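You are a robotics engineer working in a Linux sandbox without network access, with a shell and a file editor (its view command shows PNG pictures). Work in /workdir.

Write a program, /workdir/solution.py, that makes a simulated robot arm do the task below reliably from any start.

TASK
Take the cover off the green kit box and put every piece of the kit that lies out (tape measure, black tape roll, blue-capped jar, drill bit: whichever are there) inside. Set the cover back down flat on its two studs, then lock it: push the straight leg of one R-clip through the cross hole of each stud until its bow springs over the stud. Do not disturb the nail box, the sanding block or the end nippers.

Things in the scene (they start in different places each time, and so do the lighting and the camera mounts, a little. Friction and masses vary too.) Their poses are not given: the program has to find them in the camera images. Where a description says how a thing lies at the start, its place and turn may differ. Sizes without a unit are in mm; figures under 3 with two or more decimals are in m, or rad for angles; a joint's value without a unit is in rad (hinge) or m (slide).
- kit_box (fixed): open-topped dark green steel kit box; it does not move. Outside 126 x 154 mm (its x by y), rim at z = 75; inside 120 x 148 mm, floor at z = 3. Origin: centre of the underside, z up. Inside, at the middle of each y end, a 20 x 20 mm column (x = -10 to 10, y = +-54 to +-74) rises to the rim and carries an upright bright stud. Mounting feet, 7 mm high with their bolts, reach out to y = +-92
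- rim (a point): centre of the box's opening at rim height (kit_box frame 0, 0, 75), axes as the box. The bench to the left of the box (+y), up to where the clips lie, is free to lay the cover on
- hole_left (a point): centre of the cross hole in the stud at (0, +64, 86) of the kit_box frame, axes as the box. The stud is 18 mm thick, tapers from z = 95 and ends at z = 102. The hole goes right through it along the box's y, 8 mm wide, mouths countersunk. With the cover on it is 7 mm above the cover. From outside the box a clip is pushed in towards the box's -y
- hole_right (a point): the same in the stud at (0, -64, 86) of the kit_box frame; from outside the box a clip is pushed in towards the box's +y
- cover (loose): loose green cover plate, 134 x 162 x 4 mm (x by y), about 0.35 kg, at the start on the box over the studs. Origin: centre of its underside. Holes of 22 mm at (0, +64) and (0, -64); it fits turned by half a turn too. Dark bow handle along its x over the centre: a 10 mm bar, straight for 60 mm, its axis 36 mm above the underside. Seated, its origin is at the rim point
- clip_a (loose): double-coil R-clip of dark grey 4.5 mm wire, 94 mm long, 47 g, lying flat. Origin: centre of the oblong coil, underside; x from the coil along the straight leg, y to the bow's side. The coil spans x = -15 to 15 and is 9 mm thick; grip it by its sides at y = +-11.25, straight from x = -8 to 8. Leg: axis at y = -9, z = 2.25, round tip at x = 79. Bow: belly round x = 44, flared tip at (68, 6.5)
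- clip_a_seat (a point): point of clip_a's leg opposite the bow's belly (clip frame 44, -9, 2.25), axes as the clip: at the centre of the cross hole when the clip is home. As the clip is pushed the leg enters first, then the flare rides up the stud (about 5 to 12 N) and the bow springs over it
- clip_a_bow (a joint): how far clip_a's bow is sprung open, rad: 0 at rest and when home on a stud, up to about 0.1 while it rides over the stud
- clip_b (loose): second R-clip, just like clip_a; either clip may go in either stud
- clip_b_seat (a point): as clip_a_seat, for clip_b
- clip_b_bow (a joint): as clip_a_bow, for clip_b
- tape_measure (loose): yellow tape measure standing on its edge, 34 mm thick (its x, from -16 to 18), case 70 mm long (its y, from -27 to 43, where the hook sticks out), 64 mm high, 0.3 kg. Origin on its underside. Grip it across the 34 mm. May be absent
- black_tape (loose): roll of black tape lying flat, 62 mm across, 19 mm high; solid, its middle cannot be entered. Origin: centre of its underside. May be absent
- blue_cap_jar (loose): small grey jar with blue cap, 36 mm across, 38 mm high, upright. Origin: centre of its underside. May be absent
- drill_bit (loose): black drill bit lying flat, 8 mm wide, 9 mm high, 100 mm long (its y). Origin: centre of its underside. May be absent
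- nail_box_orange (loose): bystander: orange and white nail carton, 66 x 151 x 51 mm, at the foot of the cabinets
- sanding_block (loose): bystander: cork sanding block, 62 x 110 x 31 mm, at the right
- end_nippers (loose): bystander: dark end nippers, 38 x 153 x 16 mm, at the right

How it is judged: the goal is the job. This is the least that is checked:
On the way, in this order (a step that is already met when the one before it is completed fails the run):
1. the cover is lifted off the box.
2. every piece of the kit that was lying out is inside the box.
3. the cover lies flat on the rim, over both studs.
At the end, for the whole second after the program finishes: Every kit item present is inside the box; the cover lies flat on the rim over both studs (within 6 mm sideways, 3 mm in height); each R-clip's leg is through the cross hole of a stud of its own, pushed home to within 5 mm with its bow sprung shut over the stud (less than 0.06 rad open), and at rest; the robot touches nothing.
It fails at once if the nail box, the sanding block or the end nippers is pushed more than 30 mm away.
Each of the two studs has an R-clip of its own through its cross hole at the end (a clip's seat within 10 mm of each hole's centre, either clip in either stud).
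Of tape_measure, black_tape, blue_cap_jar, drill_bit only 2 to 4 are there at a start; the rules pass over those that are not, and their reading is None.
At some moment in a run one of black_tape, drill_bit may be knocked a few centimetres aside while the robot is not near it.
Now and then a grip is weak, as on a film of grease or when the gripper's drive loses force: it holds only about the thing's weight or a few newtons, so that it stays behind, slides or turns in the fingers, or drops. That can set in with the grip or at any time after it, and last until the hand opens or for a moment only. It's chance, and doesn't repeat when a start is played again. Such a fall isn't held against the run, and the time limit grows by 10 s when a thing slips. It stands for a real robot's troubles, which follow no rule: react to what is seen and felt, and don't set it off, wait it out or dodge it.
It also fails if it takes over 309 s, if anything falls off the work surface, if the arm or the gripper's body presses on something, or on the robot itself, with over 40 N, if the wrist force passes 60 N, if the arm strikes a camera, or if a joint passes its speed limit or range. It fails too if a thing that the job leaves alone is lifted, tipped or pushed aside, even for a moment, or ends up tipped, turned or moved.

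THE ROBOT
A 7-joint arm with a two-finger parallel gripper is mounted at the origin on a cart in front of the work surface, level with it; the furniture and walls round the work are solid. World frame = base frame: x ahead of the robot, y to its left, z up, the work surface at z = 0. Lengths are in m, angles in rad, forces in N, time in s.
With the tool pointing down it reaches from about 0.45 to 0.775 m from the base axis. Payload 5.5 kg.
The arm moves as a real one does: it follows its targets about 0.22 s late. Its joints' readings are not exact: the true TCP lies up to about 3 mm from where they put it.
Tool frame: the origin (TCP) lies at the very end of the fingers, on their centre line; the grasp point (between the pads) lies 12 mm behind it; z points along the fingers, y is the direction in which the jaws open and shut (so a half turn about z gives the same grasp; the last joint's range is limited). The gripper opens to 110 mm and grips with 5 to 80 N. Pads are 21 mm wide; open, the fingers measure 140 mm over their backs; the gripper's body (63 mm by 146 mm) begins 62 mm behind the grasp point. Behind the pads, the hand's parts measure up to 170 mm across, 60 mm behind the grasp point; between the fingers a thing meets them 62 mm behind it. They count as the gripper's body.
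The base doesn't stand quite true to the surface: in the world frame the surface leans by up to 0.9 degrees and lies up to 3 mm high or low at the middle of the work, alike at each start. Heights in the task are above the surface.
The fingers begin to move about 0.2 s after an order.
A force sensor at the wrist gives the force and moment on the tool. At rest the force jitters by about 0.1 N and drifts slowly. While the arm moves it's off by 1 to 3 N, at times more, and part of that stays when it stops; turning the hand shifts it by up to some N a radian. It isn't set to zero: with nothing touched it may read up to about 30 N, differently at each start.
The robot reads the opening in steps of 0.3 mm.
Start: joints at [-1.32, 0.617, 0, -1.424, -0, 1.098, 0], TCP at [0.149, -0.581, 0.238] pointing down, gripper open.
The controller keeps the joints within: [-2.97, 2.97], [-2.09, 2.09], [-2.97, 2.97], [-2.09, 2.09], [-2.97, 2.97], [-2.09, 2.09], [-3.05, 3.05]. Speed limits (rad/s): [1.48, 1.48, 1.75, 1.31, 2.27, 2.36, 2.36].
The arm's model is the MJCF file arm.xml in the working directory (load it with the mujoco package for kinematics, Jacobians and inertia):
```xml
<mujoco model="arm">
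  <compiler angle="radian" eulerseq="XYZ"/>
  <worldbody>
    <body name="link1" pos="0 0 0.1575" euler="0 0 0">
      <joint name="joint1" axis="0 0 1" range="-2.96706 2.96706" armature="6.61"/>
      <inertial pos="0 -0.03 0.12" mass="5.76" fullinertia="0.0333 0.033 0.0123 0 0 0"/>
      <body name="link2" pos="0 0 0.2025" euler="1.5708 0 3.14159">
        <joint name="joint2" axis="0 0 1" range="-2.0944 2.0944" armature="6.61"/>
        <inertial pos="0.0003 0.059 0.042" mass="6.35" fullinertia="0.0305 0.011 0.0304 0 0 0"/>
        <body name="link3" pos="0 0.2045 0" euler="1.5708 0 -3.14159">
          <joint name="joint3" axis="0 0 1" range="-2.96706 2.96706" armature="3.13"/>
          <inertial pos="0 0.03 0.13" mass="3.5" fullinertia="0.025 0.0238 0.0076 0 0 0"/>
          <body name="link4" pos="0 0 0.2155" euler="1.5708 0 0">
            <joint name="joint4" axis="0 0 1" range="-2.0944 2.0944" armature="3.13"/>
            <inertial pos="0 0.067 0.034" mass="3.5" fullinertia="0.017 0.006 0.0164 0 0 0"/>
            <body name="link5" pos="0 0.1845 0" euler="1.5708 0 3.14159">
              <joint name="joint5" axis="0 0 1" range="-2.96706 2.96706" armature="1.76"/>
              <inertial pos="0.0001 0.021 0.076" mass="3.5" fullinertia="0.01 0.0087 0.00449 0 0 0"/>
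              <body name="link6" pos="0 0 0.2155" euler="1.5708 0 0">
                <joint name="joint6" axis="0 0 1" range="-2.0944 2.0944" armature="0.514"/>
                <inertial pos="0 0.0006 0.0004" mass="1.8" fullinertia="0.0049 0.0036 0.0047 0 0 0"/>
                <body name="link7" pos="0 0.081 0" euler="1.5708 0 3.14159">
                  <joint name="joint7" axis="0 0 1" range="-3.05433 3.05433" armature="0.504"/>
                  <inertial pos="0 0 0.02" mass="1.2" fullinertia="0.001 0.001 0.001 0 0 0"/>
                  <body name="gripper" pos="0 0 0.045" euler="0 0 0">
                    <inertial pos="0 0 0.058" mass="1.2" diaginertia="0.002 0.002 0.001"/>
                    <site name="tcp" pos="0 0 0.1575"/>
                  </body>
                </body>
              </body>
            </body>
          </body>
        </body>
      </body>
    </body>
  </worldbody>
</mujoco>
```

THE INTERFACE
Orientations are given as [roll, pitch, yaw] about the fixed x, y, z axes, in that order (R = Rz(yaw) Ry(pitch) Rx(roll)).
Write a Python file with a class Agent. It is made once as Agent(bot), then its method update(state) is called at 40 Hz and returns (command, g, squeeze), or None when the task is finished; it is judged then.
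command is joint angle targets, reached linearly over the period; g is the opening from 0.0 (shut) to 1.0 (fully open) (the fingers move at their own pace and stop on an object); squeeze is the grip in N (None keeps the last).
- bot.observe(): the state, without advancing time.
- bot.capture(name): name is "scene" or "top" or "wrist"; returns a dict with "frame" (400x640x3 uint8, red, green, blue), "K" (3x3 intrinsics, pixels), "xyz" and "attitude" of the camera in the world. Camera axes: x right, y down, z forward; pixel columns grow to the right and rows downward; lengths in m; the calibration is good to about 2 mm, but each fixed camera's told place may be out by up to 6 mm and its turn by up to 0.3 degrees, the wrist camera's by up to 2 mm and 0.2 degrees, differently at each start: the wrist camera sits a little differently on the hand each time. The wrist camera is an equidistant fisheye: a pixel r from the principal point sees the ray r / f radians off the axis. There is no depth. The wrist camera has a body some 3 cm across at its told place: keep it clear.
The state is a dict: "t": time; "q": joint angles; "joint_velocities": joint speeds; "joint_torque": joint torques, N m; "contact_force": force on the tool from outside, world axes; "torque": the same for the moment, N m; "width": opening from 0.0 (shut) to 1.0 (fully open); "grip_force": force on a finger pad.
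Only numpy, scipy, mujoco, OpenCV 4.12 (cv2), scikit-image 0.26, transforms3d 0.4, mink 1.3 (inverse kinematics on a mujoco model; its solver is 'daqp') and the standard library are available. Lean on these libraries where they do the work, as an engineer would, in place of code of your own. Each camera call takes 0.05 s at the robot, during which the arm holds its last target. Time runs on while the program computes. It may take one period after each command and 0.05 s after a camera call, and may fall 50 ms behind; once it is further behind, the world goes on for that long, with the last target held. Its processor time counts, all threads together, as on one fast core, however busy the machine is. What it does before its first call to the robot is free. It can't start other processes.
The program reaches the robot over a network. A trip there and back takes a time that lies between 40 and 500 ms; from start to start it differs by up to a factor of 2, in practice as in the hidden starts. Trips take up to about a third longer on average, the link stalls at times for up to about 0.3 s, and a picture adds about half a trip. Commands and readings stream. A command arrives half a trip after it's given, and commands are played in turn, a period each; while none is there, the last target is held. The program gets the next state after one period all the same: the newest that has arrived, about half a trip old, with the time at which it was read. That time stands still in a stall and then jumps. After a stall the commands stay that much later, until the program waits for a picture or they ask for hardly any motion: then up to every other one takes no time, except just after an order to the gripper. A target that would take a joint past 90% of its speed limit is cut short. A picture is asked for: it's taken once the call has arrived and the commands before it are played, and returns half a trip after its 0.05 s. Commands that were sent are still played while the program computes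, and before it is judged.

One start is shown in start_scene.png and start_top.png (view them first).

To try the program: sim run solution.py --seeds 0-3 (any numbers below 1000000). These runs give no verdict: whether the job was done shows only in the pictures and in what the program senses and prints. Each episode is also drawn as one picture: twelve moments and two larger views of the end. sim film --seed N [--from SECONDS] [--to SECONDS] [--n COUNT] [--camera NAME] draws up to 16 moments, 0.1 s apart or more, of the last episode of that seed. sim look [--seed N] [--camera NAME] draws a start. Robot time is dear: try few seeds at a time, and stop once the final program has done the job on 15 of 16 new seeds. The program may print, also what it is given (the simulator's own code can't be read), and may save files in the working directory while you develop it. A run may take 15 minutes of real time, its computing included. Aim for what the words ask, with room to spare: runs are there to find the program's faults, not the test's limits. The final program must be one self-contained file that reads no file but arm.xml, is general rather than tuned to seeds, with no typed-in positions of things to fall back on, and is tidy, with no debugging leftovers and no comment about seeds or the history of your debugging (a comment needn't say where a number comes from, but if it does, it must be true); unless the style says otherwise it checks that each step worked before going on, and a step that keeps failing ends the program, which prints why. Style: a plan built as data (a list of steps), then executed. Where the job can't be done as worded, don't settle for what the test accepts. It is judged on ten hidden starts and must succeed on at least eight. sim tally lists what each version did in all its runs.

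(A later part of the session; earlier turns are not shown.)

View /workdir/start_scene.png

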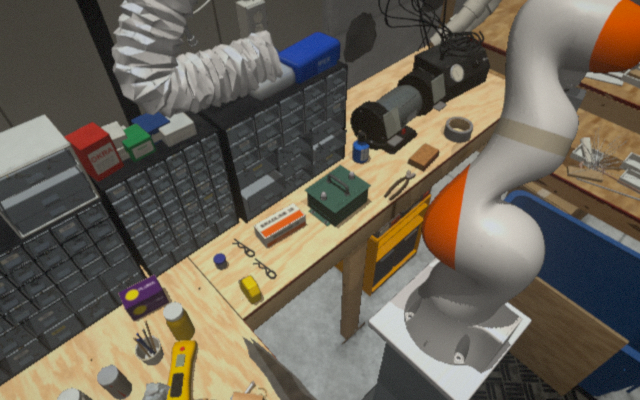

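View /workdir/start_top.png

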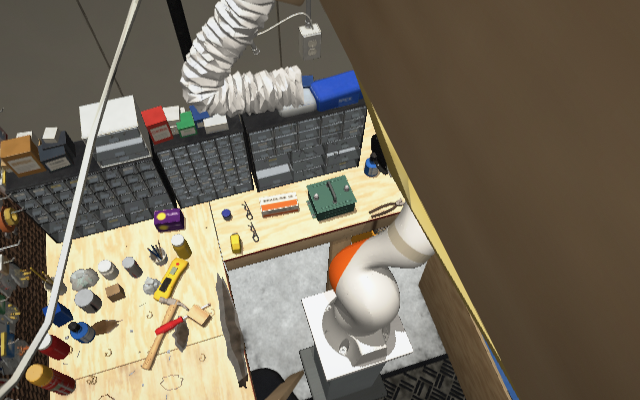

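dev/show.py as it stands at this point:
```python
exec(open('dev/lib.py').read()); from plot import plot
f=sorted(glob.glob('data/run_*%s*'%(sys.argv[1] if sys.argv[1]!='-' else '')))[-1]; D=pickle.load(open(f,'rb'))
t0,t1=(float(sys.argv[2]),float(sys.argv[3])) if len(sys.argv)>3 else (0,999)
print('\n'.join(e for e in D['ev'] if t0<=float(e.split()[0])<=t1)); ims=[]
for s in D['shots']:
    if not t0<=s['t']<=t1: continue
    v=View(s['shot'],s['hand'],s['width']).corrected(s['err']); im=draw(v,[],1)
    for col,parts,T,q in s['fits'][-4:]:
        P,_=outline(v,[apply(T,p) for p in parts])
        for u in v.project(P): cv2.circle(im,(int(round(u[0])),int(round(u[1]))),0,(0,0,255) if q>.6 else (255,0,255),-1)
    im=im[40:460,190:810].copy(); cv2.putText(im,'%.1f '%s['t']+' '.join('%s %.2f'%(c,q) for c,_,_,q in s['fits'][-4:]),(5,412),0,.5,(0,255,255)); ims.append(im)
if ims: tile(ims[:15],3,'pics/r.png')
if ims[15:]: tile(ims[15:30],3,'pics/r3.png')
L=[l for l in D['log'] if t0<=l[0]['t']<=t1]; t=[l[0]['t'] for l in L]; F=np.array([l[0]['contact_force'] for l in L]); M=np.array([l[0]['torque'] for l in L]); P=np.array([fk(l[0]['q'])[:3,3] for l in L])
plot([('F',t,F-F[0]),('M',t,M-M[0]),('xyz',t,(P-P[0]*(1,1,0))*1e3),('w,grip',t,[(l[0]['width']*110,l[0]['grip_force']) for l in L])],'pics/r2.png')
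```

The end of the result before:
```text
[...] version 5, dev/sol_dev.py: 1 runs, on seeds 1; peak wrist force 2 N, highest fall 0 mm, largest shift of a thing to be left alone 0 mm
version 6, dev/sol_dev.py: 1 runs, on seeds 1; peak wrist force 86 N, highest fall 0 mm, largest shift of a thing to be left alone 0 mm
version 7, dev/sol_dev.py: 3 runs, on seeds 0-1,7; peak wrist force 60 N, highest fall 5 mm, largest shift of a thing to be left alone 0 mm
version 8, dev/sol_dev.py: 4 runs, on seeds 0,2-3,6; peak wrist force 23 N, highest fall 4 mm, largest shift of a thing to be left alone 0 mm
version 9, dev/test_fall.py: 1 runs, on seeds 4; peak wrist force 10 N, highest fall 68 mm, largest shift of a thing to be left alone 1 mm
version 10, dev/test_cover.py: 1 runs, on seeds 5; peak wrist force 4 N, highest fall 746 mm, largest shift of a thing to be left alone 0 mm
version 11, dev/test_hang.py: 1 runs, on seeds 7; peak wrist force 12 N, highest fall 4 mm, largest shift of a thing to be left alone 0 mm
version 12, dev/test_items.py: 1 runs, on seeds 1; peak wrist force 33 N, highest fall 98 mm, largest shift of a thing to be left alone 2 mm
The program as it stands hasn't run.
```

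```bash
cd /workdir && python dev/show.py 31968805; cp pics/r.png pics/fall_r.png; python dev/show.py 31964527; cp pics/r.png pics/cover_r.png; ls pics | tail -50
```

View /workdir/pics/film_26_5.png

View /workdir/pics/fall_r.png

View /workdir/pics/film_29_1.png

```text
12.6 pick clip b cost 0.0 [440.9 239.9   0.6] yaw 1.0 rp [0. 0.] open 40
20.2   at z 0.9 width 22.3 bench [-0.4 -8.7 -0. ]
21.2 in hand [ 0.2  0.2 -0.7] yaw -0.1 rp [0. 0.]
28.0 release clip b [  -9.  -164.7   90.1] yaw 90.0 rp [0. 0.]
13.8 pick cover cost 0.1 [505.6 -68.6  91.4] yaw -14.1 rp [0. 0.] open 27
17.0   at z 91.4 width 9.9 bench [-0.4 -5.2  0.1]
18.7 in hand [  0.1  -0.2 -16.6] yaw -0.5 rp [-0.   0.5]
20.8 release cover [-95.3 177.1 117.6] yaw 24.1 rp [0. 0.]
30.4 pick cover cost 0.1 [504.4 -68.1  74. ] yaw -14.1 rp [0. 0.] open 27
37.0 pick cover cost 0.1 [504.3 -68.   74. ] yaw -14.1 rp [0. 0.] open 27
43.5 pick cover cost 0.1 [504.3 -68.1  74. ] yaw -14.1 rp [0. 0.] open 27
50.2 pick cover cost 0.1 [504.3 -68.1  74. ] yaw -14.1 rp [0. 0.] open 27
a.png
a2.png
b.png
b2.png
cover_r.png
fall_r.png
film_10_0.png
film_10_1.png
film_14_4.png
film_14_5.png
film_14_6.png
film_14_7.png
film_15_1.png
film_16_7.png
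film_17_1.png
film_18_1.png
film_21_0.png
film_21_1.png
film_21_7.png
film_25_0.png
film_25_2.png
film_25_3.png
film_25_6.png
film_26_5.png
film_27_7.png
film_28_4.png
film_29_1.png
look_1.png
look_2.png
look_3.png
p1_0.png
p1_1.png
part_0_0.png
r.png
r2.png
r3.png
```

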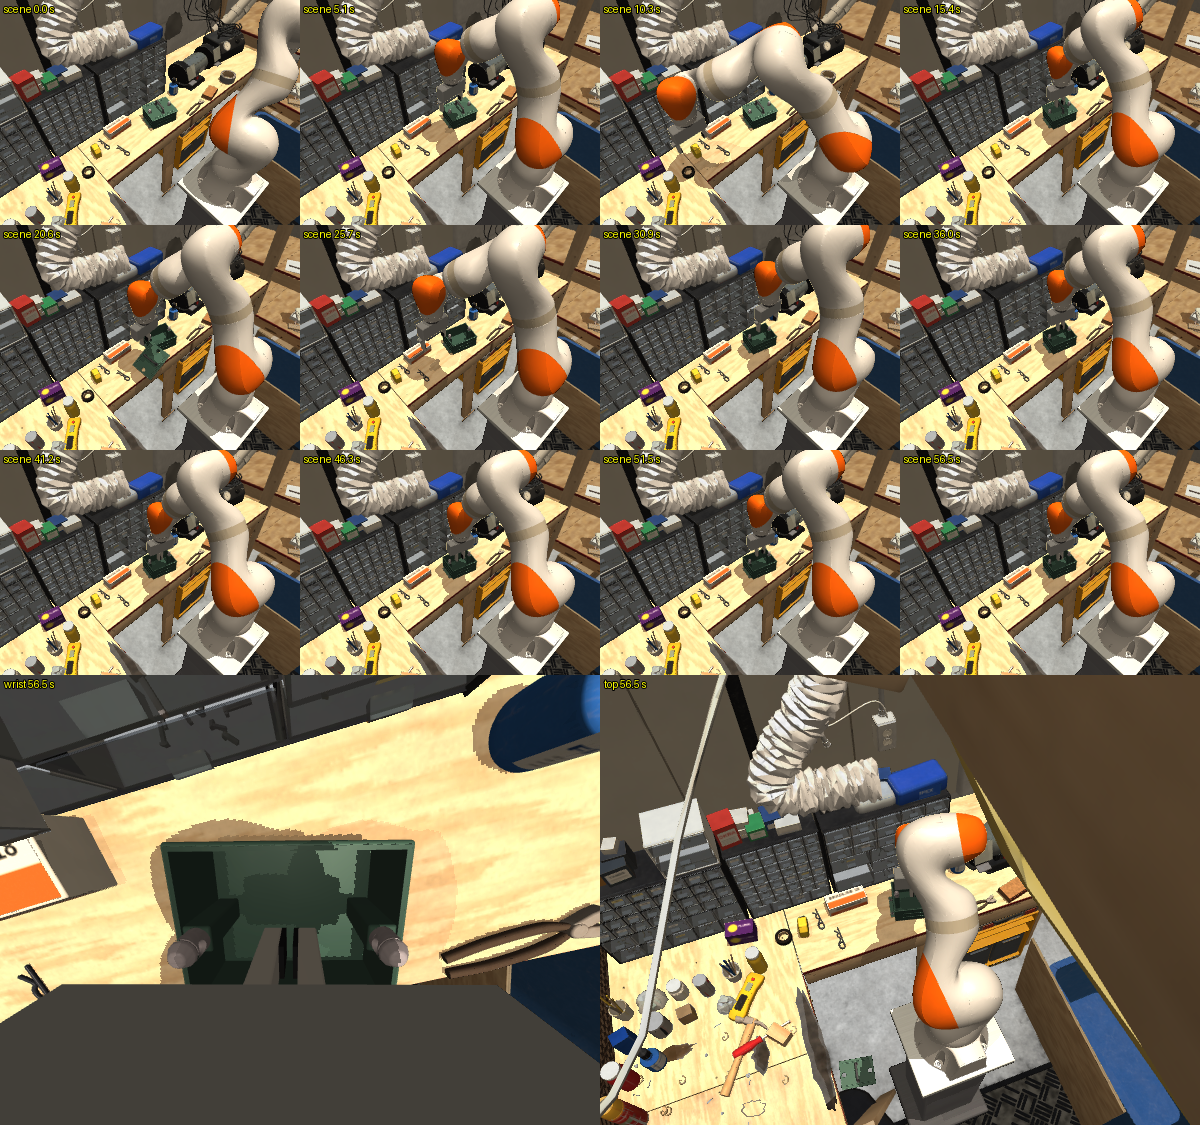

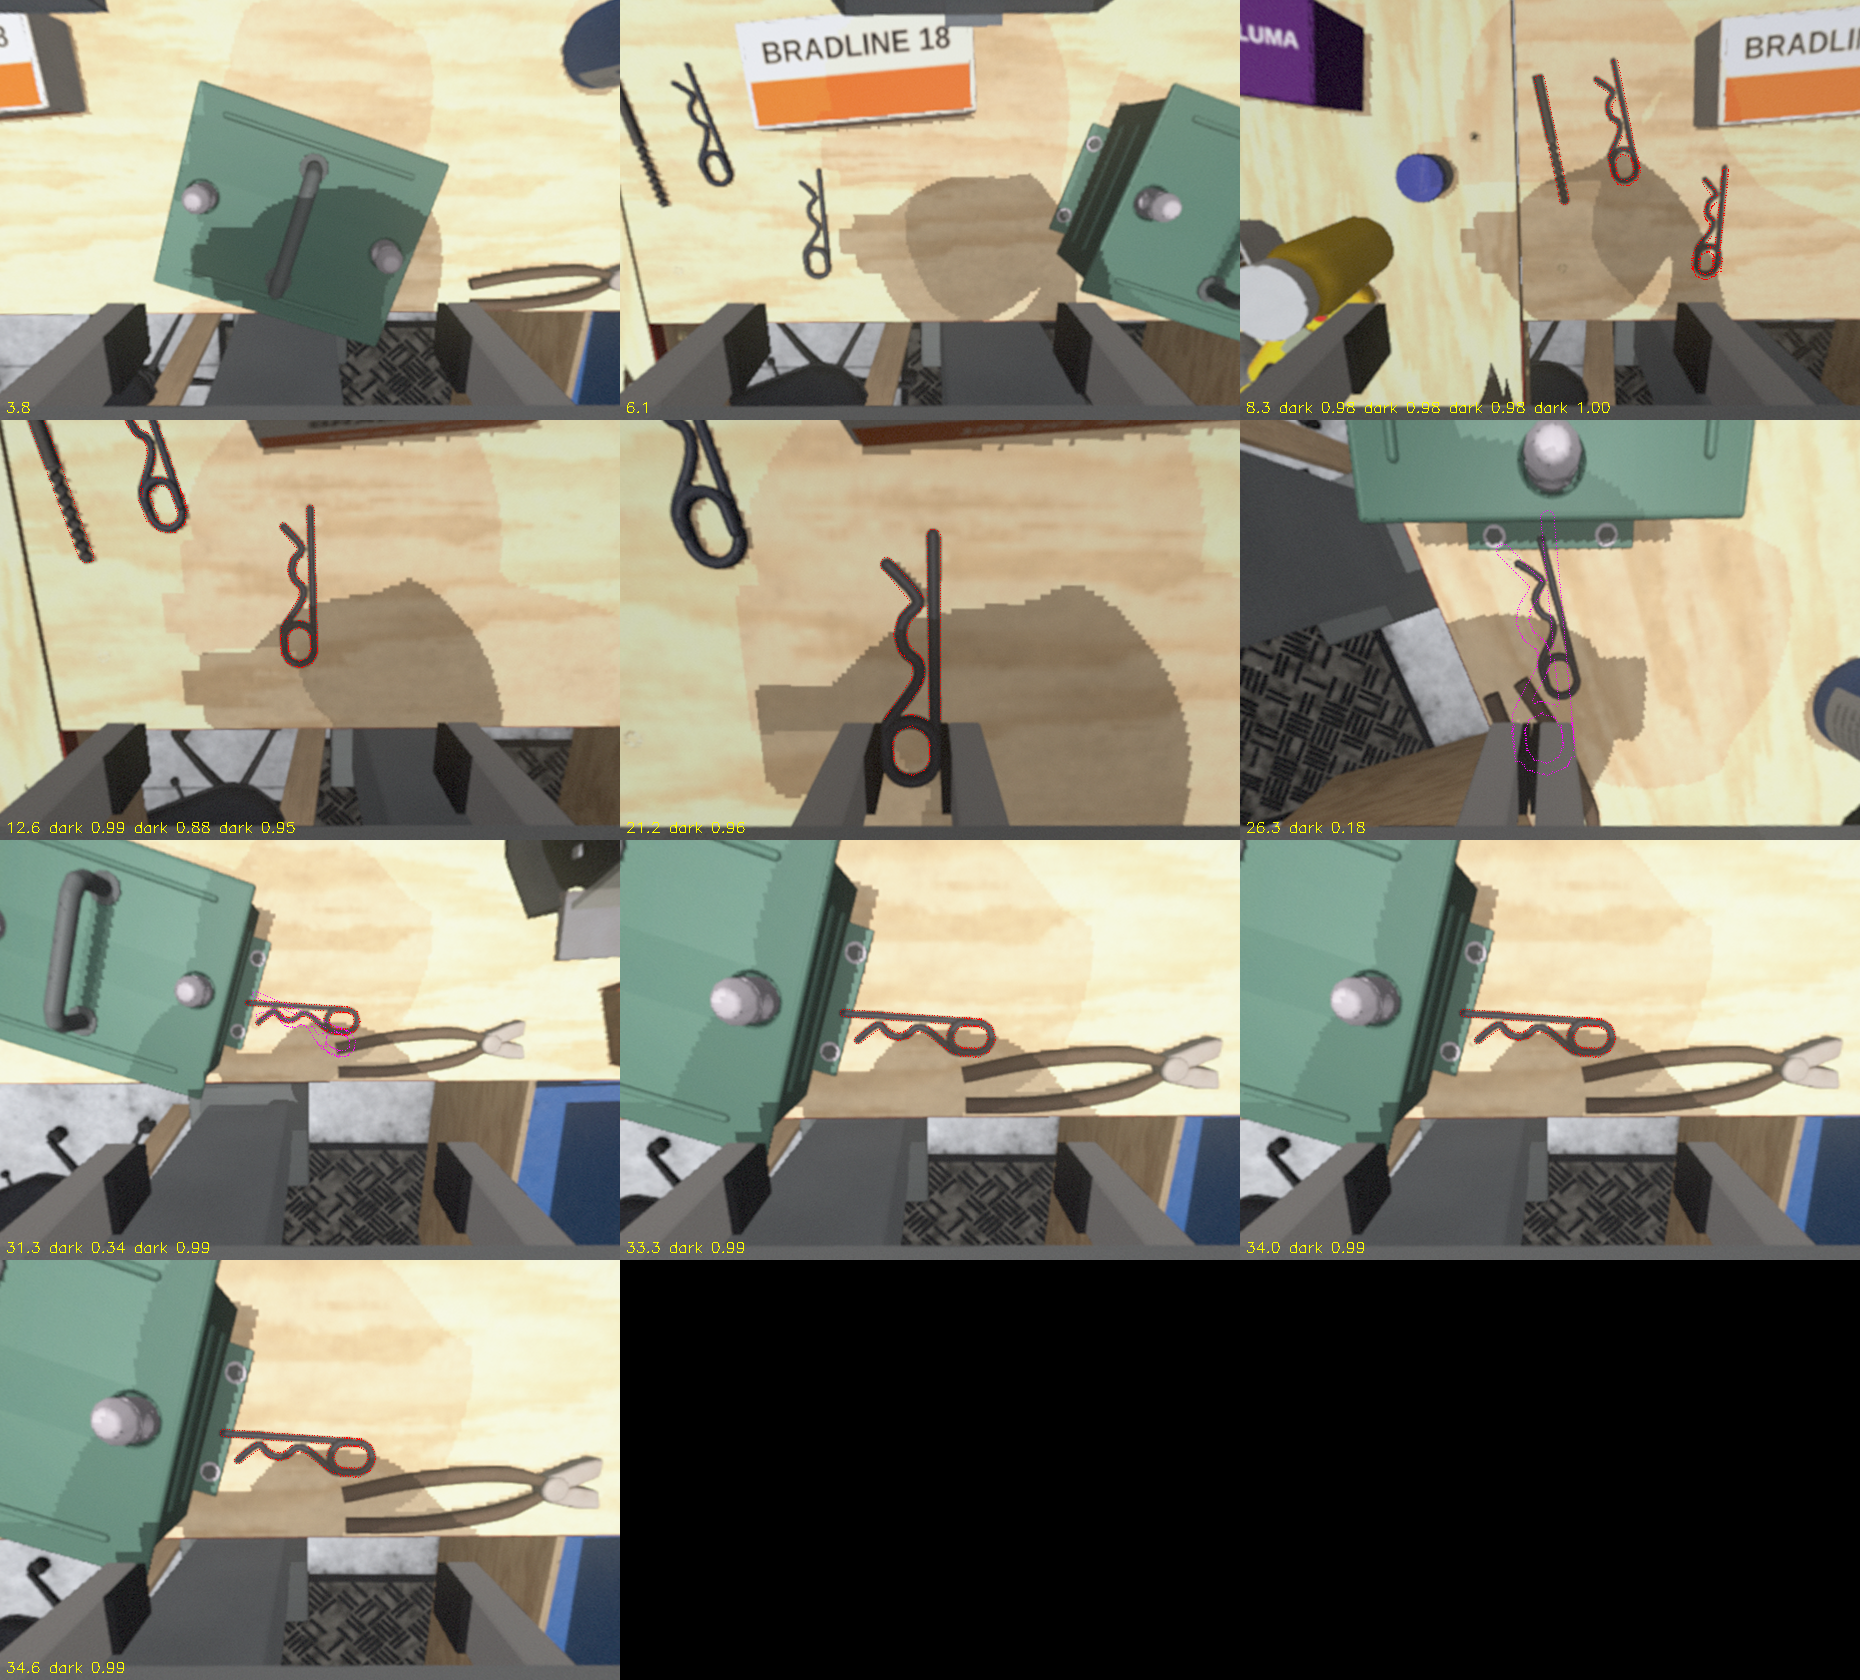

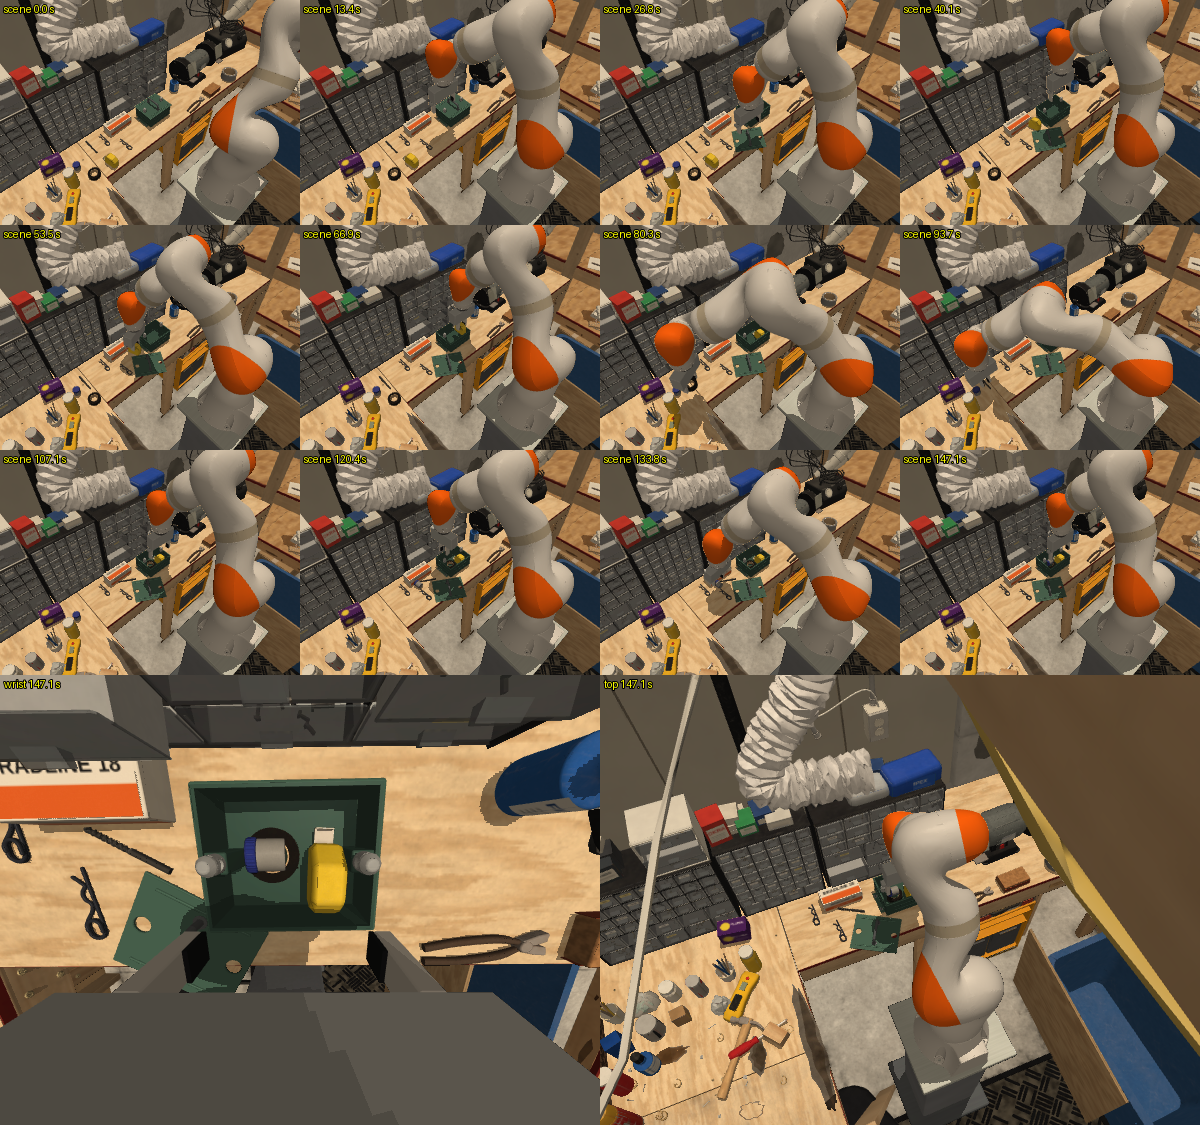

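```bash
cd /workdir && python dev/show.py 31971600 85 150; ls /tmp/bash_jobs.*/ -t | head -3; grep -l 31971600 /tmp/bash_jobs.*/*/stdout | head; cat dev/lib.py
```

View /workdir/pics/r.png

```text
90.4 pick drill bit cost 0.3 [536.5 418.6   1. ] yaw 3.0 rp [0. 0.] open 25
101.0   at z 1.3 width 8.7 bench [-0.4 -6.3  2.1]
104.4 release drill bit [ -0.   14.  119.8] yaw 0.0 rp [0. 0.]
111.1 pick jar cost 0.4 [521.6 476.4  20.1] yaw -15.0 rp [0. 0.] open 53
115.7   at z 20.1 width 35.2 bench [-0.4 -6.3  2.1]
118.8 release jar [  2.2  64.5 124. ] yaw -69.4 rp [0. 0.]
132.1 pick jar cost 0.7 [541.9 208.6   8.9] yaw 9.5 rp [ 0. -8.] open 53
135.7   at z 8.9 width 34.4 bench [-0.4 -6.3  2.1]
141.9 release jar [ 3. 26. 22.] yaw 90.0 rp [0. 0.]
e3677e913aa5
import sys,glob,pickle,time
sys.path.insert(0,'dev')
exec(''.join(open('dev/%s.py'%n).read() for n in ('p1_head','p2_models','p3_vision','p4_plan')))
_m=mujoco.MjModel.from_xml_path('arm.xml'); _d=mujoco.MjData(_m)
def fk(q):
    _d.qpos[:]=q; mujoco.mj_kinematics(_m,_d); T=np.eye(4); T[:3,:3]=_d.site_xmat[0].reshape(3,3); T[:3,3]=_d.site_xpos[0]; return T@TOOL_IN_HAND
def runs(): return [{c['name']:c for c in pickle.load(open(f,'rb'))[0]} for f in sorted(glob.glob('data/p[12]_*'))]
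def V(c,e=np.eye(4)): return View(c,fk(c['st']['q']),c['st']['width']*.11).corrected(e)
def draw(v,items,s=2,solids=()):
    im=cv2.resize((255*(v.image.clip(0,255)/255)**.7).astype('u1')[...,::-1],None,fx=s,fy=s,interpolation=cv2.INTER_CUBIC)
    for sh,T in items:
        P,_=outline(v,[apply(T,p) for p in sh.parts])
        for u in (v.project(P)+.5)*s-.5: cv2.circle(im,(int(round(u[0])),int(round(u[1]))),1 if s>2 else 0,(0,0,255),-1)
    for p in solids: cv2.polylines(im,[cv2.convexHull((v.project(p).clip(-5e3,5e3)*s).astype('i4'))],True,(255,255,0))
    return im
def crop(v,sh,T,half=80,s=3):
    im=draw(v,[(sh,T)],s); u=(v.project(middle_of(sh,T))*s).astype(int)
    return cv2.getRectSubPix(im,(2*half*s,2*half*s),(float(u[0]),float(u[1])))
def tile(ims,n,fn):
    ims=list(ims)
    while len(ims)%n: ims.append(0*ims[0])
    cv2.imwrite(fn,np.vstack([np.hstack(ims[i:i+n]) for i in range(0,len(ims),n)]))
def fmt(T): return '%s yaw %.1f rp %s'%((T[:3,3]*1e3).round(1),heading(T)/DEG,(Rotation.from_matrix(T[:3,:3]).as_euler('xyz')[:2]/DEG).round(1))
np.set_printoptions(suppress=True)
```

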